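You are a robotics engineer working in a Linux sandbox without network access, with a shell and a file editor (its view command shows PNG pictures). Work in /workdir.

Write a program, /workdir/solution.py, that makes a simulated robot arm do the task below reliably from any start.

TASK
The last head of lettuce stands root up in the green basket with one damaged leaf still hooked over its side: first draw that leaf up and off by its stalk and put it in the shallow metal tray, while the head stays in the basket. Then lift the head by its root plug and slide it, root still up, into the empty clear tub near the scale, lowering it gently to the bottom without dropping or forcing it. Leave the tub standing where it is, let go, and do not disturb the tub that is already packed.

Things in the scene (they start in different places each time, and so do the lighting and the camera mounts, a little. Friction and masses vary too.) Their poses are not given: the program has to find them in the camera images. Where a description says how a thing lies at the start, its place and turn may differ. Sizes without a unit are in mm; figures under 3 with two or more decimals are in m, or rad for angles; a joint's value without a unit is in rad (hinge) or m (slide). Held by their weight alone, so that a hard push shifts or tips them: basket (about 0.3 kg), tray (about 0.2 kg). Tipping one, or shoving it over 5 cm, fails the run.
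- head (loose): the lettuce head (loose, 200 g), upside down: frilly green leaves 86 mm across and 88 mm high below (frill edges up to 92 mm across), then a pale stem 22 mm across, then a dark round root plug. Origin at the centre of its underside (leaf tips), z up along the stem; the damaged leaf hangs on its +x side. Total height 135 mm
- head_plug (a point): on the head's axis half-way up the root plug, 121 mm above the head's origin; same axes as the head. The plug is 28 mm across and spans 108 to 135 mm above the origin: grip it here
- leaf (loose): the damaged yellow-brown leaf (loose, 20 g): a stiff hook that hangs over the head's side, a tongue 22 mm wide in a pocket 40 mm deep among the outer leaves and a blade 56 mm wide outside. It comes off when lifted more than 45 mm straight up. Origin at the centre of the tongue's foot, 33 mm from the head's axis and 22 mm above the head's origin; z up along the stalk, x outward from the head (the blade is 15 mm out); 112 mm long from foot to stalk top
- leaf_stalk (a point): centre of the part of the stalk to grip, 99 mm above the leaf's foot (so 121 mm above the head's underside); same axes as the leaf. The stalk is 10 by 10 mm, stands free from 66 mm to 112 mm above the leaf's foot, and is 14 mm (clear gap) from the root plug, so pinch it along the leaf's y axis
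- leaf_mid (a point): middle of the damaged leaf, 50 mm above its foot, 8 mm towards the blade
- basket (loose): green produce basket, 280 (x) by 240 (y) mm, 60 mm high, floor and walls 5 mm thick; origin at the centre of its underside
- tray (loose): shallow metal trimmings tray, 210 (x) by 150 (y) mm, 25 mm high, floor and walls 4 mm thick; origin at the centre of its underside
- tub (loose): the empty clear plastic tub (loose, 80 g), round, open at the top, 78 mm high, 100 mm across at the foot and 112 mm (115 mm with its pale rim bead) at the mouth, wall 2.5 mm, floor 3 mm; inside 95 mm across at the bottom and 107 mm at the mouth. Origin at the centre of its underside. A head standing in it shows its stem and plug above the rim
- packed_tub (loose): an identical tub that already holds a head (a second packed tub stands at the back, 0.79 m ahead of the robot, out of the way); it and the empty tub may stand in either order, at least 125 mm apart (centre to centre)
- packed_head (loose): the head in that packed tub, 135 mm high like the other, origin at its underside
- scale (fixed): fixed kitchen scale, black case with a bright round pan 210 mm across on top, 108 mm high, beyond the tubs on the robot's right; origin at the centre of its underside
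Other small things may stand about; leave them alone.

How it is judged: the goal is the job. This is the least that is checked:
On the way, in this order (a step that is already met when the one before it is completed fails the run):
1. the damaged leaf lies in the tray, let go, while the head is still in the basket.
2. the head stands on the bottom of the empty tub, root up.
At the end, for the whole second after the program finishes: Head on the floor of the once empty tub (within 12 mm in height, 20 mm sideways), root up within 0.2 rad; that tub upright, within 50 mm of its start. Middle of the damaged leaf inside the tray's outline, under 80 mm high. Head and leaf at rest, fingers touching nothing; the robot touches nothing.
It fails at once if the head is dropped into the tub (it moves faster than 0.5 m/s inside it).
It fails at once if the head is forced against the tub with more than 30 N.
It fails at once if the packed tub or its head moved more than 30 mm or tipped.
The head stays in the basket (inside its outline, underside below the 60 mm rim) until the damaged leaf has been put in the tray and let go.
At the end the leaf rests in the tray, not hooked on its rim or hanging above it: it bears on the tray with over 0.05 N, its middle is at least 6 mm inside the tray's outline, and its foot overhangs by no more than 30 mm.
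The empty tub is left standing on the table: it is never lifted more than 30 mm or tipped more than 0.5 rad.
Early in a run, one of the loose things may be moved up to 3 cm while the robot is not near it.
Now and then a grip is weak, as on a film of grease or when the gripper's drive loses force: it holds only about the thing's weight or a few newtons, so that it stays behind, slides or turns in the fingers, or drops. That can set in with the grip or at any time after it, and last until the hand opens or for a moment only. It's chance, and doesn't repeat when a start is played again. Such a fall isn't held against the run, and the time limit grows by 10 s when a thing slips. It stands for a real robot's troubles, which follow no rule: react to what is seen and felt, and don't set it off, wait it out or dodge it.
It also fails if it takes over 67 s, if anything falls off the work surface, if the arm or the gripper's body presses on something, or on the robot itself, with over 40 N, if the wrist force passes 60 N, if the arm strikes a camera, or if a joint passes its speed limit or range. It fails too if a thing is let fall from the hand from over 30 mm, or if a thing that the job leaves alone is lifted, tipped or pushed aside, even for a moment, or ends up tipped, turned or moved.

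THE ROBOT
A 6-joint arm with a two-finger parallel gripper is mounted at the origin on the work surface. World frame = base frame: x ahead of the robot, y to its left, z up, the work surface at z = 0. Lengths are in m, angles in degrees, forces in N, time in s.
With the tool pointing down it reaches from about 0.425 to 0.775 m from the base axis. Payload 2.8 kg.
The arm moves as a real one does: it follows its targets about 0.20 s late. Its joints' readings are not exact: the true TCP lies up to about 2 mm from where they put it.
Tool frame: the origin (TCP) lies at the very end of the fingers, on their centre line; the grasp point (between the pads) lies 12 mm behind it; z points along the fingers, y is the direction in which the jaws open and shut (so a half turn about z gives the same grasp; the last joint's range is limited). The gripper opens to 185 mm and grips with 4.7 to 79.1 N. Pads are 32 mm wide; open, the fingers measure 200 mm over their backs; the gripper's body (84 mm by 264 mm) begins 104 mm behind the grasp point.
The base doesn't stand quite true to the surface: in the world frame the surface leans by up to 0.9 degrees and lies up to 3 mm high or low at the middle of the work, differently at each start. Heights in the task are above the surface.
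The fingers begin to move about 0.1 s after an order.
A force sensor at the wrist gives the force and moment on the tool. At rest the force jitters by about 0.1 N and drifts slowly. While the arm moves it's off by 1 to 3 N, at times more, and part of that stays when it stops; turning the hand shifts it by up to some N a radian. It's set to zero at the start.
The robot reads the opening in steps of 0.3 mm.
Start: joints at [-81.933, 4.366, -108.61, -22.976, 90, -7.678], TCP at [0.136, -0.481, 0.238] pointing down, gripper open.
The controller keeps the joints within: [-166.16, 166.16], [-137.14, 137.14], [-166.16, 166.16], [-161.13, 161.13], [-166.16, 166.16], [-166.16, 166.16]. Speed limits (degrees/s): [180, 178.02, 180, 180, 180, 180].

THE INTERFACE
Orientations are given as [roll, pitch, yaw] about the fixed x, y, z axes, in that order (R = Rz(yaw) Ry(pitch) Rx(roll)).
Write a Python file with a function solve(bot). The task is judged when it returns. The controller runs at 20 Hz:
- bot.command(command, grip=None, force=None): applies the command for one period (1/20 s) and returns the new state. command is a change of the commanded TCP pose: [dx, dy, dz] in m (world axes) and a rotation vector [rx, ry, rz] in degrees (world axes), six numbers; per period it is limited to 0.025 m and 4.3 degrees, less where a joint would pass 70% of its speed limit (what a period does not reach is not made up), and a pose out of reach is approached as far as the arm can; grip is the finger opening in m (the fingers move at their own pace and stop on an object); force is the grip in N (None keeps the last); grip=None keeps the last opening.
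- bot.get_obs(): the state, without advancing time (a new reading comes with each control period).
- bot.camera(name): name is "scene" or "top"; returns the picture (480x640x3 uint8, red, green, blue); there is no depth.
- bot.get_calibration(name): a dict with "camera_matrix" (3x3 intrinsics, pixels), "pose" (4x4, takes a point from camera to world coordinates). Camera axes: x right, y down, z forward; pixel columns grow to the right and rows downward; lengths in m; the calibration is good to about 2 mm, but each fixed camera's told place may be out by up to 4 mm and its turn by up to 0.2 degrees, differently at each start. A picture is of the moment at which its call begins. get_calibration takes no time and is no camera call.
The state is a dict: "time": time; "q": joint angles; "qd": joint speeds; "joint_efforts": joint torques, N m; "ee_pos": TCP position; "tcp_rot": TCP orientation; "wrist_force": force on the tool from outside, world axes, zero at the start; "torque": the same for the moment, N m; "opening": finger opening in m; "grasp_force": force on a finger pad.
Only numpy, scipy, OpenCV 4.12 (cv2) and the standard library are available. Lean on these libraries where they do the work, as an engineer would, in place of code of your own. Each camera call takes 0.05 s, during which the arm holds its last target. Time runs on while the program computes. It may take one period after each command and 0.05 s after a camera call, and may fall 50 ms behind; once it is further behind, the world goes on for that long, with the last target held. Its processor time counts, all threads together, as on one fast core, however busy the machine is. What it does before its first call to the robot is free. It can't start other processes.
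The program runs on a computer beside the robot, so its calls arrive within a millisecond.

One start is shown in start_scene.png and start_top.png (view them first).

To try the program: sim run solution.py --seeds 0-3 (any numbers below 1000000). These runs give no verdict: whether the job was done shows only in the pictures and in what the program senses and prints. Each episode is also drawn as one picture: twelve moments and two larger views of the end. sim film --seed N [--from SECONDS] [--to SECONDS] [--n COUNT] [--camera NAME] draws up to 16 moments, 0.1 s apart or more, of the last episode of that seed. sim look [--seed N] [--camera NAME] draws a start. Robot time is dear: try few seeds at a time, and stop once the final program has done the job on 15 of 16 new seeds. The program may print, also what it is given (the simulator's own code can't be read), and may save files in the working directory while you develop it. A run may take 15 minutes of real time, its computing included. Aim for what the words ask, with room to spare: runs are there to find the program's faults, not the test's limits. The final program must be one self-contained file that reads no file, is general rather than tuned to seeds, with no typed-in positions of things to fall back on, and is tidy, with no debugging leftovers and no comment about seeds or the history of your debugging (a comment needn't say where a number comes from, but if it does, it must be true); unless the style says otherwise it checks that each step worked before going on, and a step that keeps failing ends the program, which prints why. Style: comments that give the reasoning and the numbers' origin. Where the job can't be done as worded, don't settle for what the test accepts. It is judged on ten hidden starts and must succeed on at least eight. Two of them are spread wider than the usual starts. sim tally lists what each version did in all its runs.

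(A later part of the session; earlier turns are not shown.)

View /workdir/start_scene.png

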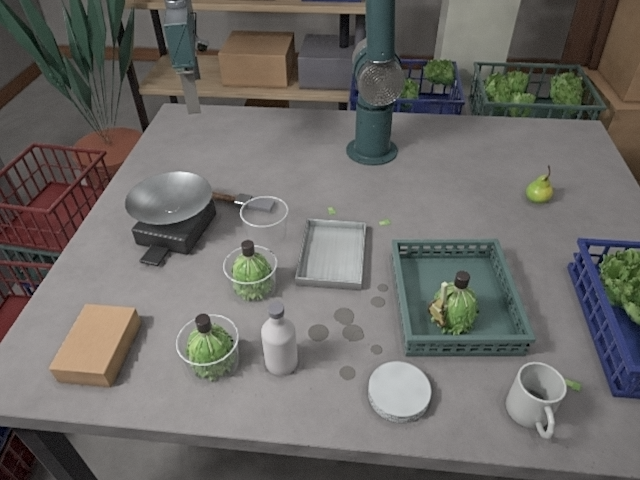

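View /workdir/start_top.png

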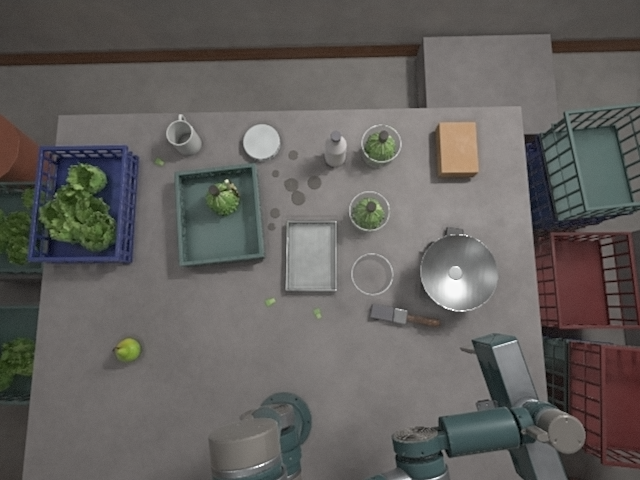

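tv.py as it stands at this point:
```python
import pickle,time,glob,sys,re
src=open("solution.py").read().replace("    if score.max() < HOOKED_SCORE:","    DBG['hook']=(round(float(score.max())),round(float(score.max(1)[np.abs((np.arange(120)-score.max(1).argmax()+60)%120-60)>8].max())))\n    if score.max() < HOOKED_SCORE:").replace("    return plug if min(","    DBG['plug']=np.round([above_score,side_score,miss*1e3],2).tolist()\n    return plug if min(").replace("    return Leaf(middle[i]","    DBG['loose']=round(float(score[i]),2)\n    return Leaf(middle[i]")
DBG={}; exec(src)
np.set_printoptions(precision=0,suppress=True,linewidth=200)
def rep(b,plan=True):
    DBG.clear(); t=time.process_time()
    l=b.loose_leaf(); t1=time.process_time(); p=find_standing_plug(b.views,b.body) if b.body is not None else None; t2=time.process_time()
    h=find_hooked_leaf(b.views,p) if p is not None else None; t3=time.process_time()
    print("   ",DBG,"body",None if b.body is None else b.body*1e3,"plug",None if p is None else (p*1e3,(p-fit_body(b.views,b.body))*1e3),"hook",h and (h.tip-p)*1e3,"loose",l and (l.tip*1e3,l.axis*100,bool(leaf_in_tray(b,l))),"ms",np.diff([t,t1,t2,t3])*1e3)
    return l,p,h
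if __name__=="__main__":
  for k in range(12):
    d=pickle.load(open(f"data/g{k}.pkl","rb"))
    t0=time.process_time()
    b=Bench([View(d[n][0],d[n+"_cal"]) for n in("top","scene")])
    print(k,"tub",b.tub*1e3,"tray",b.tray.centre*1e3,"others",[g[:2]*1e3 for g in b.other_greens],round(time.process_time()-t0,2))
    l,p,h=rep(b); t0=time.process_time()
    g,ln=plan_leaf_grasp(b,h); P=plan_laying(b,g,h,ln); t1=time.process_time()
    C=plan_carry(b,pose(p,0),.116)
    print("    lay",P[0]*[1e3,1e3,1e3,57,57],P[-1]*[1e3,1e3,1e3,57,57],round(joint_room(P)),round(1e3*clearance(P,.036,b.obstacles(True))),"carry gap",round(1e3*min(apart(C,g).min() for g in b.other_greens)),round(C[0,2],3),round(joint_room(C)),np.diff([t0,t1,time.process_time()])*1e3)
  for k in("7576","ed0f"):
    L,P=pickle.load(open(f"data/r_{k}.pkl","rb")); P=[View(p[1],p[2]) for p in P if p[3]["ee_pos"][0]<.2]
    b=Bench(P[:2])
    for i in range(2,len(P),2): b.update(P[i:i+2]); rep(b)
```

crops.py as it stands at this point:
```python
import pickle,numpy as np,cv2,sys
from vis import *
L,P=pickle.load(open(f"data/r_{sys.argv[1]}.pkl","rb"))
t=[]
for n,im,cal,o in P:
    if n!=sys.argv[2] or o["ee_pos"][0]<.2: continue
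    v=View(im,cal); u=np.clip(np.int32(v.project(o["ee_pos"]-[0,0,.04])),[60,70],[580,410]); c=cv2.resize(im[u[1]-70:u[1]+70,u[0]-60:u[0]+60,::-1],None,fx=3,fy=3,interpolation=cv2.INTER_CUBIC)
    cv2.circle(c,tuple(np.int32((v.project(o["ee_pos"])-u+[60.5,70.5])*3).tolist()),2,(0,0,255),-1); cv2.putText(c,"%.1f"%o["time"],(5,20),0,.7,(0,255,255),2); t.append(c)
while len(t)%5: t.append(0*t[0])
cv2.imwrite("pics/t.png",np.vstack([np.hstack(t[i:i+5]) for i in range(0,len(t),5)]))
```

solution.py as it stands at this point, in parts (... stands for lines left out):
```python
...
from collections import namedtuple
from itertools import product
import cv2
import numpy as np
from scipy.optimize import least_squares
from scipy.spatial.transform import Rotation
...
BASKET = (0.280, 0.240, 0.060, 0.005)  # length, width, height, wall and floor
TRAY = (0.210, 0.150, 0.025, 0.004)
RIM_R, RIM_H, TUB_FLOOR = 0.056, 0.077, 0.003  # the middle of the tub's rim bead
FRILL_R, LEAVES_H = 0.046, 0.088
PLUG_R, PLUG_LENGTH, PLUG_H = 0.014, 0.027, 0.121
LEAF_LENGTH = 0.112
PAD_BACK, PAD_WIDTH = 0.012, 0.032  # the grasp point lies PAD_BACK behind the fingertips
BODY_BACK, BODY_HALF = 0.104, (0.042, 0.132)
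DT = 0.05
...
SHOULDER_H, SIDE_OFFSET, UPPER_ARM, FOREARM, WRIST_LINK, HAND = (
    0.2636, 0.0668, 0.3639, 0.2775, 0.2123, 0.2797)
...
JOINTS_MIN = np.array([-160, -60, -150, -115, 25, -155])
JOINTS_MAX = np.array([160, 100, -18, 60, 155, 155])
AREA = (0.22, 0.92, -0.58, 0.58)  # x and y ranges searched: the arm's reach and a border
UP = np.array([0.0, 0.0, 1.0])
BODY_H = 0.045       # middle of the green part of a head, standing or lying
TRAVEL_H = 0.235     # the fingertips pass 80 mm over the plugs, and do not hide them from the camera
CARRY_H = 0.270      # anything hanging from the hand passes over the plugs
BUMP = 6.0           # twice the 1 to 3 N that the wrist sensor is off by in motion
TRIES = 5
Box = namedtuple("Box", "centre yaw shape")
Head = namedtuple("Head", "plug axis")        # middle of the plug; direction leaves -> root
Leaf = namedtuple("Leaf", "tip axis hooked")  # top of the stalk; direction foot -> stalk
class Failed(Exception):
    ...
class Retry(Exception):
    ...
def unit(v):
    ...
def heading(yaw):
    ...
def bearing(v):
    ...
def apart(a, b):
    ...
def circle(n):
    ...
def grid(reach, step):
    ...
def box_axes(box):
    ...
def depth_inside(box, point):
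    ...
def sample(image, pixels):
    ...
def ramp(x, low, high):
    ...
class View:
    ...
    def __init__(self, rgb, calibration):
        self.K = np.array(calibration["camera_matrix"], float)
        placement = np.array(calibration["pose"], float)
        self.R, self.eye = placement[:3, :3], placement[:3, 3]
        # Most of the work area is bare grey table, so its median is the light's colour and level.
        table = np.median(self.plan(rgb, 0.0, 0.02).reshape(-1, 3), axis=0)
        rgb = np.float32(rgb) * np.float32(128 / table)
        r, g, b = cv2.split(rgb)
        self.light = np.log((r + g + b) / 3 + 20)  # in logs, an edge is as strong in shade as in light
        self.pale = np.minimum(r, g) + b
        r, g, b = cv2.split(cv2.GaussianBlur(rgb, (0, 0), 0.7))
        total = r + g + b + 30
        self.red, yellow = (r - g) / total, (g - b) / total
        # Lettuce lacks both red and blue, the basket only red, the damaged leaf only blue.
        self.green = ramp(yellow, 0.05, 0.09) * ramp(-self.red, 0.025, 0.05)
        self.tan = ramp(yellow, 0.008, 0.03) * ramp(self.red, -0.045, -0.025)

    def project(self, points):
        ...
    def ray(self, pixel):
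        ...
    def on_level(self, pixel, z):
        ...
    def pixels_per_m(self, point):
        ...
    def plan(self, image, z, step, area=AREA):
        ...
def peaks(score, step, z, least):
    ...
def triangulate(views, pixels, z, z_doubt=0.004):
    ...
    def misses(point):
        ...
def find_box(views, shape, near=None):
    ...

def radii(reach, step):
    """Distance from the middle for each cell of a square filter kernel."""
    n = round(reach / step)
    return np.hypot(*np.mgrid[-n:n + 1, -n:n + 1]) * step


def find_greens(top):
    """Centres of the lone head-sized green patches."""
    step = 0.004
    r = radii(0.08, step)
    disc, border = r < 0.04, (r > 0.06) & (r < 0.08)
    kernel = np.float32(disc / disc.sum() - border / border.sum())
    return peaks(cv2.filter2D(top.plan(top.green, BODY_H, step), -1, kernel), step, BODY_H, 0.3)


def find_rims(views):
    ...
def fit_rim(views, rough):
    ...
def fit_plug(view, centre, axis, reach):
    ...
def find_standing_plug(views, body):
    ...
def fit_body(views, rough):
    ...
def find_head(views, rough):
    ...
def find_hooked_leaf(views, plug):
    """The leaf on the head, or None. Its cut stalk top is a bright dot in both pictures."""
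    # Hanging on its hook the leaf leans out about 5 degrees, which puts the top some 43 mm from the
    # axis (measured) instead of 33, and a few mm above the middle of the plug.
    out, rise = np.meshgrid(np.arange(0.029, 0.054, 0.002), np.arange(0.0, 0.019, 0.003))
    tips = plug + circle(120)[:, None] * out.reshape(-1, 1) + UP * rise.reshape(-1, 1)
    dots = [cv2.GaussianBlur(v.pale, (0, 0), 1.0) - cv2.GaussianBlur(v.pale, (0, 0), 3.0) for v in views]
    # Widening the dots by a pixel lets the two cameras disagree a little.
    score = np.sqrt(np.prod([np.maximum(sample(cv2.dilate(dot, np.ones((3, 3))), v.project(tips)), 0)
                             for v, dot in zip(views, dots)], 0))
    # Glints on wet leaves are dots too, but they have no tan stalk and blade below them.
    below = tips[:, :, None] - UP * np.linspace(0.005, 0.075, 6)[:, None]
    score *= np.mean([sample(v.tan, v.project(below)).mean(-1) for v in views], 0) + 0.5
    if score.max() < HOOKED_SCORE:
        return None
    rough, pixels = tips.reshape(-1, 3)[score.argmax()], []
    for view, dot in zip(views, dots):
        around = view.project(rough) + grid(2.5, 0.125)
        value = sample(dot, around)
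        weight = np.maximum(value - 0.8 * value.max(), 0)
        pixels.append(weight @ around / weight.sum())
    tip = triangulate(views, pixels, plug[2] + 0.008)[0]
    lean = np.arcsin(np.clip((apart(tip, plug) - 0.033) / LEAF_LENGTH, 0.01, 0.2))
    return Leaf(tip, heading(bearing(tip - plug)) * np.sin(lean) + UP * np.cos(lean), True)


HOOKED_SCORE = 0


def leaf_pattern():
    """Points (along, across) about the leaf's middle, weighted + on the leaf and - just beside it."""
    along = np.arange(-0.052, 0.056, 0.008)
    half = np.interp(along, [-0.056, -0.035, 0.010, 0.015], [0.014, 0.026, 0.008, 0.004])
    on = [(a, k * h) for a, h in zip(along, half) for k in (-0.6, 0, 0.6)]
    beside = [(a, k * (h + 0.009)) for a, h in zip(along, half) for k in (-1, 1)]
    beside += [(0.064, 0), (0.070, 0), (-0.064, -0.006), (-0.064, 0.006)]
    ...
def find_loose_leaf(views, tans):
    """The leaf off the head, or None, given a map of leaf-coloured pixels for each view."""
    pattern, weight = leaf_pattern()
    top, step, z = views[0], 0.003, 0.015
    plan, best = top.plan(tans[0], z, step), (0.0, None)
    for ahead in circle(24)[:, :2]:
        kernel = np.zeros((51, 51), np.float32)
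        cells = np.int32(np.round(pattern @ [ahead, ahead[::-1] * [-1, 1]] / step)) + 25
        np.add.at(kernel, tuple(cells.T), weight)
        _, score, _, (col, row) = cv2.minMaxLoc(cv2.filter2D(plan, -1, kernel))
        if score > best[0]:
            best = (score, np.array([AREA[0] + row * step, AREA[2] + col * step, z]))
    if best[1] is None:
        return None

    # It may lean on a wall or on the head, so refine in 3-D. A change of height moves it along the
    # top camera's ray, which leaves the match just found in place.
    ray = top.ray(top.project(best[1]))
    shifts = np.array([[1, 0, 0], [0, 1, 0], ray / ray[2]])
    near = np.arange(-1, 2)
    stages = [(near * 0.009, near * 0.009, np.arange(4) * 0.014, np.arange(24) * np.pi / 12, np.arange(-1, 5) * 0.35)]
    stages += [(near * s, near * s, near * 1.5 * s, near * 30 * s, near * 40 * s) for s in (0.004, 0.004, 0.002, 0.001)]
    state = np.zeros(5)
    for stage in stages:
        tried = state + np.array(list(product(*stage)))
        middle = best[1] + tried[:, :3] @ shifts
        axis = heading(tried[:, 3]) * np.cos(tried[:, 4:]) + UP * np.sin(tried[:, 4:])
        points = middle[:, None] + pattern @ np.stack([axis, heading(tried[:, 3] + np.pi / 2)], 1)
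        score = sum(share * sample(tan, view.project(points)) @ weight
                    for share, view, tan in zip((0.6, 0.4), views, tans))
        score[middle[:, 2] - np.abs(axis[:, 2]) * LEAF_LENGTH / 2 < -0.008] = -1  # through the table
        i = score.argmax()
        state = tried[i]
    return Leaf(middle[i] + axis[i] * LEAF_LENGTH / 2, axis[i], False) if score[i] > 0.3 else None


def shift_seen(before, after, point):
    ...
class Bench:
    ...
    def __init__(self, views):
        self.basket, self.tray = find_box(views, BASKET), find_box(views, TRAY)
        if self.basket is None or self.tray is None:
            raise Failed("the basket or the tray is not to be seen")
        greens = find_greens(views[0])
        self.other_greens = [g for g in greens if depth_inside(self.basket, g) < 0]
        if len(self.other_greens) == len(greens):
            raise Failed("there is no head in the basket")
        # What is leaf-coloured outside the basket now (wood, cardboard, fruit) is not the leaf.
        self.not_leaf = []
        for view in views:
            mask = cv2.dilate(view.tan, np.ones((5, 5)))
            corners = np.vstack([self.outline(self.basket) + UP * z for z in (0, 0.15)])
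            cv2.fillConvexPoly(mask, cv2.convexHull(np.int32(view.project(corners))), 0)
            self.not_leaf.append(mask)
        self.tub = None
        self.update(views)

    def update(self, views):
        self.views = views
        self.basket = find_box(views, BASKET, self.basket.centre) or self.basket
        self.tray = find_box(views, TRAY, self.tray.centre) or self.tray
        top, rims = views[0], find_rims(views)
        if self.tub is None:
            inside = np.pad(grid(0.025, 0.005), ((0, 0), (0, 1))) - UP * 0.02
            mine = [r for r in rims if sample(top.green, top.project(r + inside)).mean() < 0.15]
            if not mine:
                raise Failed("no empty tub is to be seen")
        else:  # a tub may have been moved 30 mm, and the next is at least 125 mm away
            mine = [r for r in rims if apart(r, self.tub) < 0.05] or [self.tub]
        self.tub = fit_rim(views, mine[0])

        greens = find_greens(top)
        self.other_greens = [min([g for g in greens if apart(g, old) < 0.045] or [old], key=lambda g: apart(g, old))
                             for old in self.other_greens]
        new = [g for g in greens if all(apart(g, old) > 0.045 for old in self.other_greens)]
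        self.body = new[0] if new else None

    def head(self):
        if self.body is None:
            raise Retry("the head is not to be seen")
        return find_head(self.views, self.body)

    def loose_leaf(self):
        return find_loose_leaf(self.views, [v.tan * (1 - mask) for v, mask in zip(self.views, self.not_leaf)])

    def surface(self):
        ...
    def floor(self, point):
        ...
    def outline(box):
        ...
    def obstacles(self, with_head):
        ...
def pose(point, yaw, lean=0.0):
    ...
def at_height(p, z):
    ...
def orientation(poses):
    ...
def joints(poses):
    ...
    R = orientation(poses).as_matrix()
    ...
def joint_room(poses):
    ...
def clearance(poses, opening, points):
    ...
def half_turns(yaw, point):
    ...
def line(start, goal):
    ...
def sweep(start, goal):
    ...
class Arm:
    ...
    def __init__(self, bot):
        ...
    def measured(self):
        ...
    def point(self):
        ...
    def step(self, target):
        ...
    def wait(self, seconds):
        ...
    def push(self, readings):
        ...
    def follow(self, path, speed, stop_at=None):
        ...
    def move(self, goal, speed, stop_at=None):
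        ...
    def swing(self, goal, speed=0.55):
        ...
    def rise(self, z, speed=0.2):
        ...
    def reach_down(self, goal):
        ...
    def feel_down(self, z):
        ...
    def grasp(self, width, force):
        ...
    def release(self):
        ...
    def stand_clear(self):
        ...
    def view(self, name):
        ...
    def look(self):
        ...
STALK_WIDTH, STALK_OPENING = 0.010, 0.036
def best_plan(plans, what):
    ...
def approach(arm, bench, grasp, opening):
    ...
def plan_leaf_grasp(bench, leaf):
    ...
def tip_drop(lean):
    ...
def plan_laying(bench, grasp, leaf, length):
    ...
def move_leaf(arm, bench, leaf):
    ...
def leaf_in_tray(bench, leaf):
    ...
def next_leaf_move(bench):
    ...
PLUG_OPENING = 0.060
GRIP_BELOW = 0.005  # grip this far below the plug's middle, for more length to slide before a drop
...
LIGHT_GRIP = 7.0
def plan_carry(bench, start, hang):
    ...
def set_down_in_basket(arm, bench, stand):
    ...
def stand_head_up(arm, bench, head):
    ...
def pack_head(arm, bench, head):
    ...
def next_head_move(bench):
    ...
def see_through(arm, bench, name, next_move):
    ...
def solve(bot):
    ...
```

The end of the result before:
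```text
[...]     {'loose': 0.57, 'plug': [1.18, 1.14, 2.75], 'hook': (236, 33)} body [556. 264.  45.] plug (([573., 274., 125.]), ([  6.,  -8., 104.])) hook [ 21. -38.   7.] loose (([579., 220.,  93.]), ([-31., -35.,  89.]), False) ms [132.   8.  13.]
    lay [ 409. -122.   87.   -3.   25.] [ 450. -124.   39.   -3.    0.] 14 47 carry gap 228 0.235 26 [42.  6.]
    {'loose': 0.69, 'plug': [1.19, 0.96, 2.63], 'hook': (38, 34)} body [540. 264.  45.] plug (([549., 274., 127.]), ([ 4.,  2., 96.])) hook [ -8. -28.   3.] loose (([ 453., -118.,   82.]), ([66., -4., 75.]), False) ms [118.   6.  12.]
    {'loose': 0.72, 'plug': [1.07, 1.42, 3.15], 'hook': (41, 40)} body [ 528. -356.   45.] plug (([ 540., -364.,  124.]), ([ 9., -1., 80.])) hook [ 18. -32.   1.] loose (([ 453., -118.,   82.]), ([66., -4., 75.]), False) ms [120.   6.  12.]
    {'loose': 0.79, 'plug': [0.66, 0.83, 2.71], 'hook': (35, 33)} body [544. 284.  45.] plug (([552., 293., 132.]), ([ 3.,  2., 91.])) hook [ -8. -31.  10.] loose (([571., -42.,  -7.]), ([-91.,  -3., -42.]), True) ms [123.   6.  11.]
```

```bash
cd /workdir; python3 - <<'E'
s=open("solution.py").read()
def R(a,b):
    global s
    assert s.count(a)==1,a
    s=s.replace(a,b)
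R("\n\nHOOKED_SCORE = 0\n","")
R("    if score.max() < HOOKED_SCORE:\n","    if score.max() < 100:  # a stalk scores 150 to 280, a bare head under 70\n")
R('''def find_greens(top):
    """Centres of the lone head-sized green patches."""''','''def find_greens(top, green):
    """Centres of the head-sized patches in a map of green pixels from the top camera."""''')
R("top.plan(top.green, BODY_H, step)","top.plan(green, BODY_H, step)")
R('''        greens = find_greens(views[0])
''','''        greens = find_greens(views[0], views[0].green)
''')
R('''        # What is leaf-coloured outside the basket now (wood, cardboard, fruit) is not the leaf.
        self.not_leaf = []
        for view in views:
            mask = cv2.dilate(view.tan, np.ones((5, 5)))
            corners = np.vstack([self.outline(self.basket) + UP * z for z in (0, 0.15)])
            cv2.fillConvexPoly(mask, cv2.convexHull(np.int32(view.project(corners))), 0)
            self.not_leaf.append(mask)
''','''        # Whatever has the colour of leaf or head outside the basket now (wood, cardboard, fruit,
        # other lettuces) is neither, and is masked when they are looked for.
        self.not_leaf = [self.outside_basket(view, view.tan) for view in views]
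        self.not_head = self.outside_basket(views[0], views[0].green)
''')
R('''        greens = find_greens(top)
        self.other_greens = [min([g for g in greens if apart(g, old) < 0.045] or [old], key=lambda g: apart(g, old))
                             for old in self.other_greens]
        new = [g for g in greens if all(apart(g, old) > 0.045 for old in self.other_greens)]
        self.body = new[0] if new else None
''','''        greens = find_greens(top, top.green)
        self.other_greens = [next((g for g in greens if apart(g, old) < 0.045), old) for old in self.other_greens]
        self.body = next((g for g in find_greens(top, top.green * (1 - self.not_head))
                          if all(apart(g, other) > 0.05 for other in self.other_greens)), None)

    def outside_basket(self, view, colour):
        mask = cv2.dilate(colour, np.ones((5, 5)))
        space = np.vstack([self.outline(self.basket) + UP * z for z in (0, BASKET[2])])
        return cv2.fillConvexPoly(mask, cv2.convexHull(np.int32(view.project(space))), 0)
''')
R('''        score = sum(share * sample(tan, view.project(points)) @ weight
                    for share, view, tan in zip((0.6, 0.4), views, tans))
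''','''        score = 0
        for share, view, tan in zip((0.6, 0.4), views, tans):
            # Seen end on, the pattern would fit any small patch: count by the area it accounts for.
            shown = np.linalg.norm(np.cross(axis, unit(best[1] - view.eye)), axis=1)
            value = sample(tan, view.project(points)) - 0.5
            score += share * (shown * (value @ np.maximum(weight, 0)) + 0.5 * (value @ np.minimum(weight, 0)))
''')
R("if score[i] > 0.3 else None","if score[i] > 0.25 else None")
open("solution.py","w").write(s)
t=open("tv.py").read().replace('"    if score.max() < HOOKED_SCORE:"','"    if score.max() < 100:"').replace("HOOKED_SCORE:","100:")
open("tv.py","w").write(t)
E
python3 tv.py | sed 's/array//g' | tail -9; python3 - <<'E'
import sys; sys.path.insert(0,"/workdir")
from tv import *
d=pickle.load(open("/workdir/data/g0.pkl","rb")); V=[View(d[n][0],d[n+"_cal"]) for n in("top","scene")]
print(triangulate(V,[(312,114),(285,350)],.15,1)[0]*1e3)
rows=[]
for k in("7576","ed0f"):
    L,P=pickle.load(open(f"data/r_{k}.pkl","rb")); P=[View(p[1],p[2]) for p in P if p[3]["ee_pos"][0]<.2]
    rows.append(np.hstack([np.uint8(np.dstack([v.tan*0+(v.light-3)/4,v.green,v.tan]).clip(0,1)*255) for v in P[2:4]]))
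cv2.imwrite("pics/t.png",np.vstack(rows))
E
```

View /workdir/pics/t.png

```text
10 tub [ 600. -260.   76.] tray [519. -94.   0.] others [([ 756., -272.]), ([ 452., -292.]), ([608., 576.])] 0.21
    {'loose': 0.38, 'plug': [0.91, 0.83, 2.37], 'hook': (206, 35)} body [596. 112.  45.] plug (([610., 119., 129.]), ([ 7.,  4., 94.])) hook [31. 30.  9.] loose (([646., 151., 129.]), ([  5.,   2., 100.]), False) ms [144.   7.  15.]
    lay [507. -94.  87.   3.  25.] [549. -92.  40.   3.   0.] 33 47 carry gap 151 0.235 60 [42.  6.]
11 tub [ 327. -291.   76.] tray [ 420. -122.    0.] others [([ 820., -312.]), ([ 604., -228.]), ([532., 544.]), ([600., 576.]), ([696., 576.])] 0.2
    {'loose': 0.32, 'plug': [1.18, 1.14, 2.75], 'hook': (236, 33)} body [556. 264.  45.] plug (([573., 274., 125.]), ([  6.,  -8., 104.])) hook [ 21. -38.   7.] loose (([581., 237., 129.]), ([-13.,   0.,  99.]), False) ms [127.   6.  12.]
    lay [ 409. -122.   87.   -3.   25.] [ 450. -124.   39.   -3.    0.] 14 47 carry gap 228 0.235 26 [34.  5.]
    {'loose': 0.38, 'plug': [1.19, 0.96, 2.63], 'hook': (38, 34)} body [540. 264.  45.] plug (([549., 274., 127.]), ([ 4.,  2., 96.])) hook None loose (([ 484., -124.,   10.]), ([100.,  -9.,   0.]), True) ms [136.   7.  11.]
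    {'loose': 0.42, 'plug': [1.07, 1.42, 3.15], 'hook': (41, 40)} body [ 528. -356.   45.] plug (([ 540., -364.,  124.]), ([ 9., -1., 80.])) hook None loose (([ 484., -124.,   10.]), ([100.,  -9.,   0.]), True) ms [136.   7.  11.]
    {'loose': 0.49, 'plug': [0.66, 0.83, 2.71], 'hook': (35, 33)} body [544. 284.  45.] plug (([552., 293., 132.]), ([ 3.,  2., 91.])) hook None loose (([567., -42.,  -8.]), ([-92.,  -3., -38.]), True) ms [132.   8.  11.]
[ 874. -120.  182.]
```

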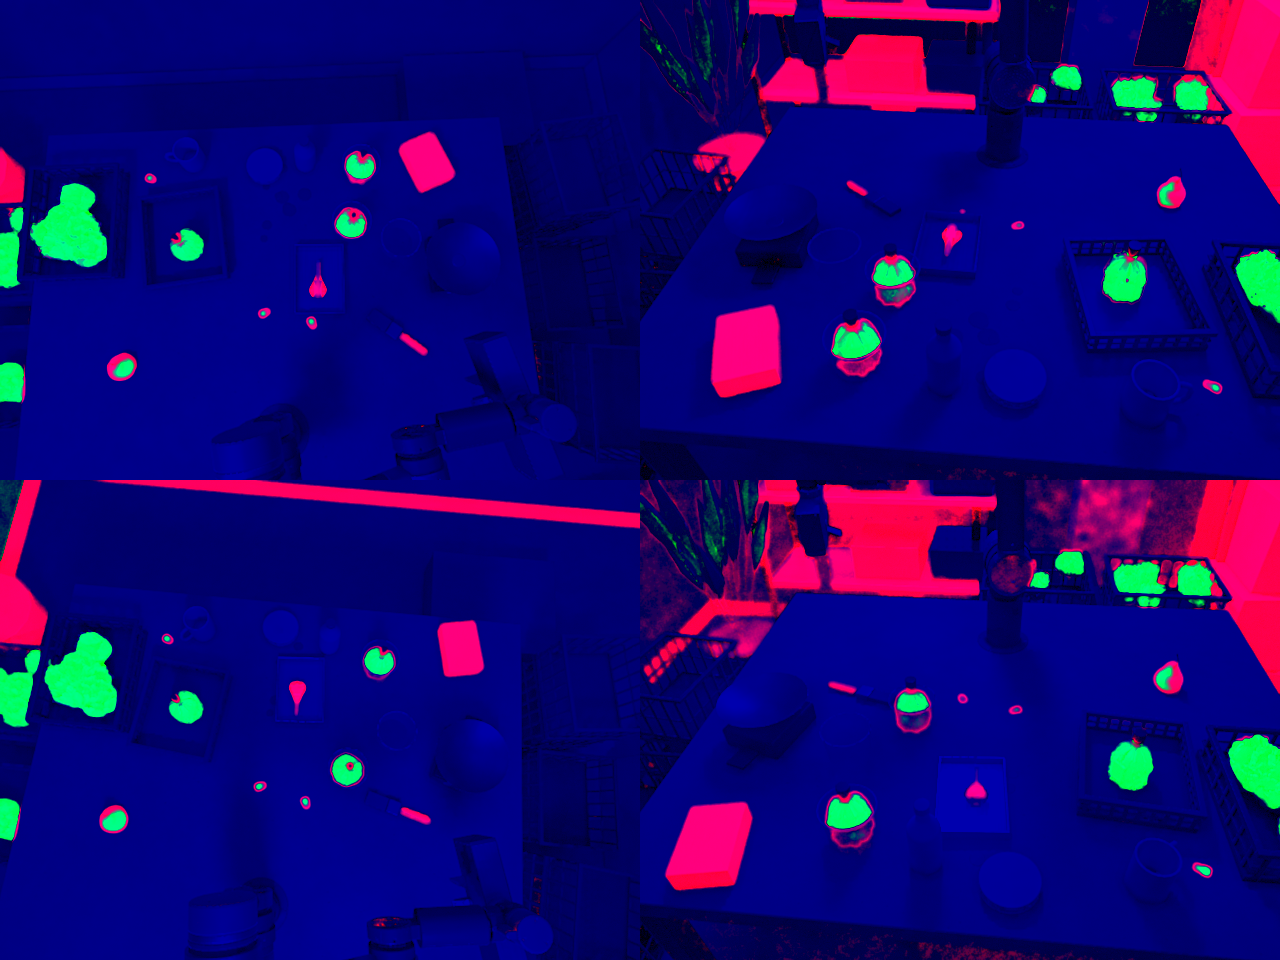

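```bash
cd /workdir; cat > ed.py <<'E'
class Ed:
    def __init__(s,f="solution.py"): s.f=f; s.s=open(f).read()
    def __call__(s,a,b):
        assert s.s.count(a)==1,(s.s.count(a),a)
        s.s=s.s.replace(a,b); open(s.f,"w").write(s.s)
E
python3 - <<'E'
from ed import Ed
R=Ed()
R("self.tan = ramp(yellow, 0.008, 0.03) * ramp(self.red, -0.045, -0.025)","self.tan = ramp(yellow, 0.008, 0.024) * ramp(self.red, -0.055, -0.038)")
R('''        return find_loose_leaf(self.views, [v.tan * (1 - mask) for v, mask in zip(self.views, self.not_leaf)])
''','''        # The blurred fringe of a lettuce looks tan too.
        return find_loose_leaf(self.views, [v.tan * (1 - mask) * (1 - cv2.dilate(v.green, np.ones((3, 3))))
                                            for v, mask in zip(self.views, self.not_leaf)])
''')
R("        score = 0\n","        score = -0.08 * np.abs(axis[:, 2])  # in doubt, it lies flat\n")
E
python3 tv.py | sed 's/array//g' | grep loose | cut -c1-75,150-; cat solution.py wrap.py > dev.py; sim run dev.py --seeds 4-7
```

```text
    {'loose': 0.24, 'plug': [1.07, 0.89, 5.1], 'hook': (166, 35)} body [63211.] loose None ms [151.   7.  13.]
    {'loose': 0.15, 'plug': [1.09, 1.09, 3.66], 'hook': (224, 78)} body [54  7.] loose None ms [136.   6.  12.]
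    {'loose': 0.2, 'plug': [0.73, 1.31, 2.52], 'hook': (209, 48)} body [404.   9.] loose None ms [128.   6.  12.]
    {'loose': 0.23, 'plug': [0.96, 1.52, 2.02], 'hook': (176, 49)} body [350.   8.] loose None ms [130.   6.  13.]
    {'loose': 0.16, 'plug': [0.75, 0.96, 2.83], 'hook': (215, 48)} body [545.   9.] loose None ms [129.   6.  12.]
    {'loose': 0.23, 'plug': [0.86, 0.94, 0.99], 'hook': (217, 63)} body [580.  10.] loose None ms [130.   7.  14.]
    {'loose': 0.2, 'plug': [0.62, 0.7, 0.62], 'hook': (187, 50)} body [560.   8.] loose None ms [133.   7.  12.]
    {'loose': 0.24, 'plug': [1.03, 1.27, 1.71], 'hook': (201, 69)} body [53 10.] loose None ms [129.   7.  12.]
    {'loose': 0.23, 'plug': [0.84, 0.88, 0.61], 'hook': (244, 79)} body [491.   6.] loose None ms [123.   7.  12.]
    {'loose': 0.21, 'plug': [1.4, 1.19, 1.87], 'hook': (278, 58)} body [604 8.] loose None ms [129.   7.  13.]
    {'loose': 0.24, 'plug': [0.91, 0.83, 2.37], 'hook': (208, 39)} body [59  9.] loose None ms [138.   7.  12.]
    {'loose': 0.23, 'plug': [1.18, 1.14, 2.75], 'hook': (239, 40)} body [55 -38.   7.] loose None ms [127.   6.  13.]
    {'loose': 0.46, 'plug': [1.19, 0.96, 2.63], 'hook': (45, 40)} body [540e (([ 484., -124.,   10.]), ([100.,  -9.,   0.]), True) ms [137.   7.  11.]
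    {'loose': 0.5, 'plug': [1.07, 1.42, 3.15], 'hook': (49, 49)} body [ 528 loose (([ 484., -124.,   10.]), ([100.,  -9.,   0.]), True) ms [125.   7.  11.]
    {'loose': 0.51, 'plug': [0.66, 0.83, 2.71], 'hook': (35, 35)} body [544e (([567., -42.,  -8.]), ([-92.,  -3., -38.]), True) ms [127.   7.  11.]
seed 4: ran (46.83 s, 1.43 s of it while the program computed)
  peaks (forces smoothed over 0.04 s; joint_speed as a share of its limit): {'wrist_N': 2.37, 'joint_speed': 0.31}
  printed:
    leaf into tray: the fingers closed to 0 mm, not 10 (5.3 s)
    leaf into tray: the fingers closed to 0 mm, not 10 (14.3 s)
    leaf into tray: the fingers closed to 0 mm, not 10 (23.4 s)
    leaf into tray: the fingers closed to 0 mm, not 10 (32.4 s)
    leaf into tray: the fingers closed to 0 mm, not 10 (41.4 s)
    Stopped: 'leaf into tray' is still not done after 5 tries
    LOG faff
seed 5: ran (45.67 s, 1.52 s of it while the program computed)
  peaks (forces smoothed over 0.04 s; joint_speed as a share of its limit): {'wrist_N': 2.37, 'joint_speed': 0.31}
  printed:
    leaf into tray: the fingers closed to 0 mm, not 10 (5.2 s)
    leaf into tray: the fingers closed to 0 mm, not 10 (14.0 s)
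    leaf into tray: the fingers closed to 0 mm, not 10 (22.8 s)
    leaf into tray: the fingers closed to 0 mm, not 10 (31.6 s)
    leaf into tray: the fingers closed to 0 mm, not 10 (40.3 s)
    Stopped: 'leaf into tray' is still not done after 5 tries
    LOG 1982
seed 6: ran (44.63 s, 1.48 s of it while the program computed)
  peaks (forces smoothed over 0.04 s; joint_speed as a share of its limit): {'wrist_N': 2.36, 'joint_speed': 0.31}
  printed:
    leaf into tray: the fingers closed to 0 mm, not 10 (5.1 s)
    leaf into tray: the fingers closed to 0 mm, not 10 (13.7 s)
    leaf into tray: the fingers closed to 0 mm, not 10 (22.2 s)
    leaf into tray: the fingers closed to 0 mm, not 10 (30.8 s)
    leaf into tray: the fingers closed to 0 mm, not 10 (39.4 s)
    Stopped: 'leaf into tray' is still not done after 5 tries
    LOG c021
seed 7: ran (40.02 s, 1.47 s of it while the program computed)
  peaks (forces smoothed over 0.04 s; joint_speed as a share of its limit): {'wrist_N': 52.98, 'joint_speed': 0.31}
  printed:
    leaf into tray: the hand met something on the way down (4.1 s)
    leaf into tray: the hand met something on the way down (11.2 s)
    leaf into tray: the hand met something on the way down (19.3 s)
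    leaf into tray: the hand met something on the way down (27.4 s)
    leaf into tray: the hand met something on the way down (34.4 s)
    Stopped: 'leaf into tray' is still not done after 5 tries
    LOG 5b53
seed 4 drawn, picture: /workdir/pics/film_19_4.png
seed 5 drawn, picture: /workdir/pics/film_19_5.png
seed 6 drawn, picture: /workdir/pics/film_19_6.png
seed 7 drawn, picture: /workdir/pics/film_19_7.png
4 run
```

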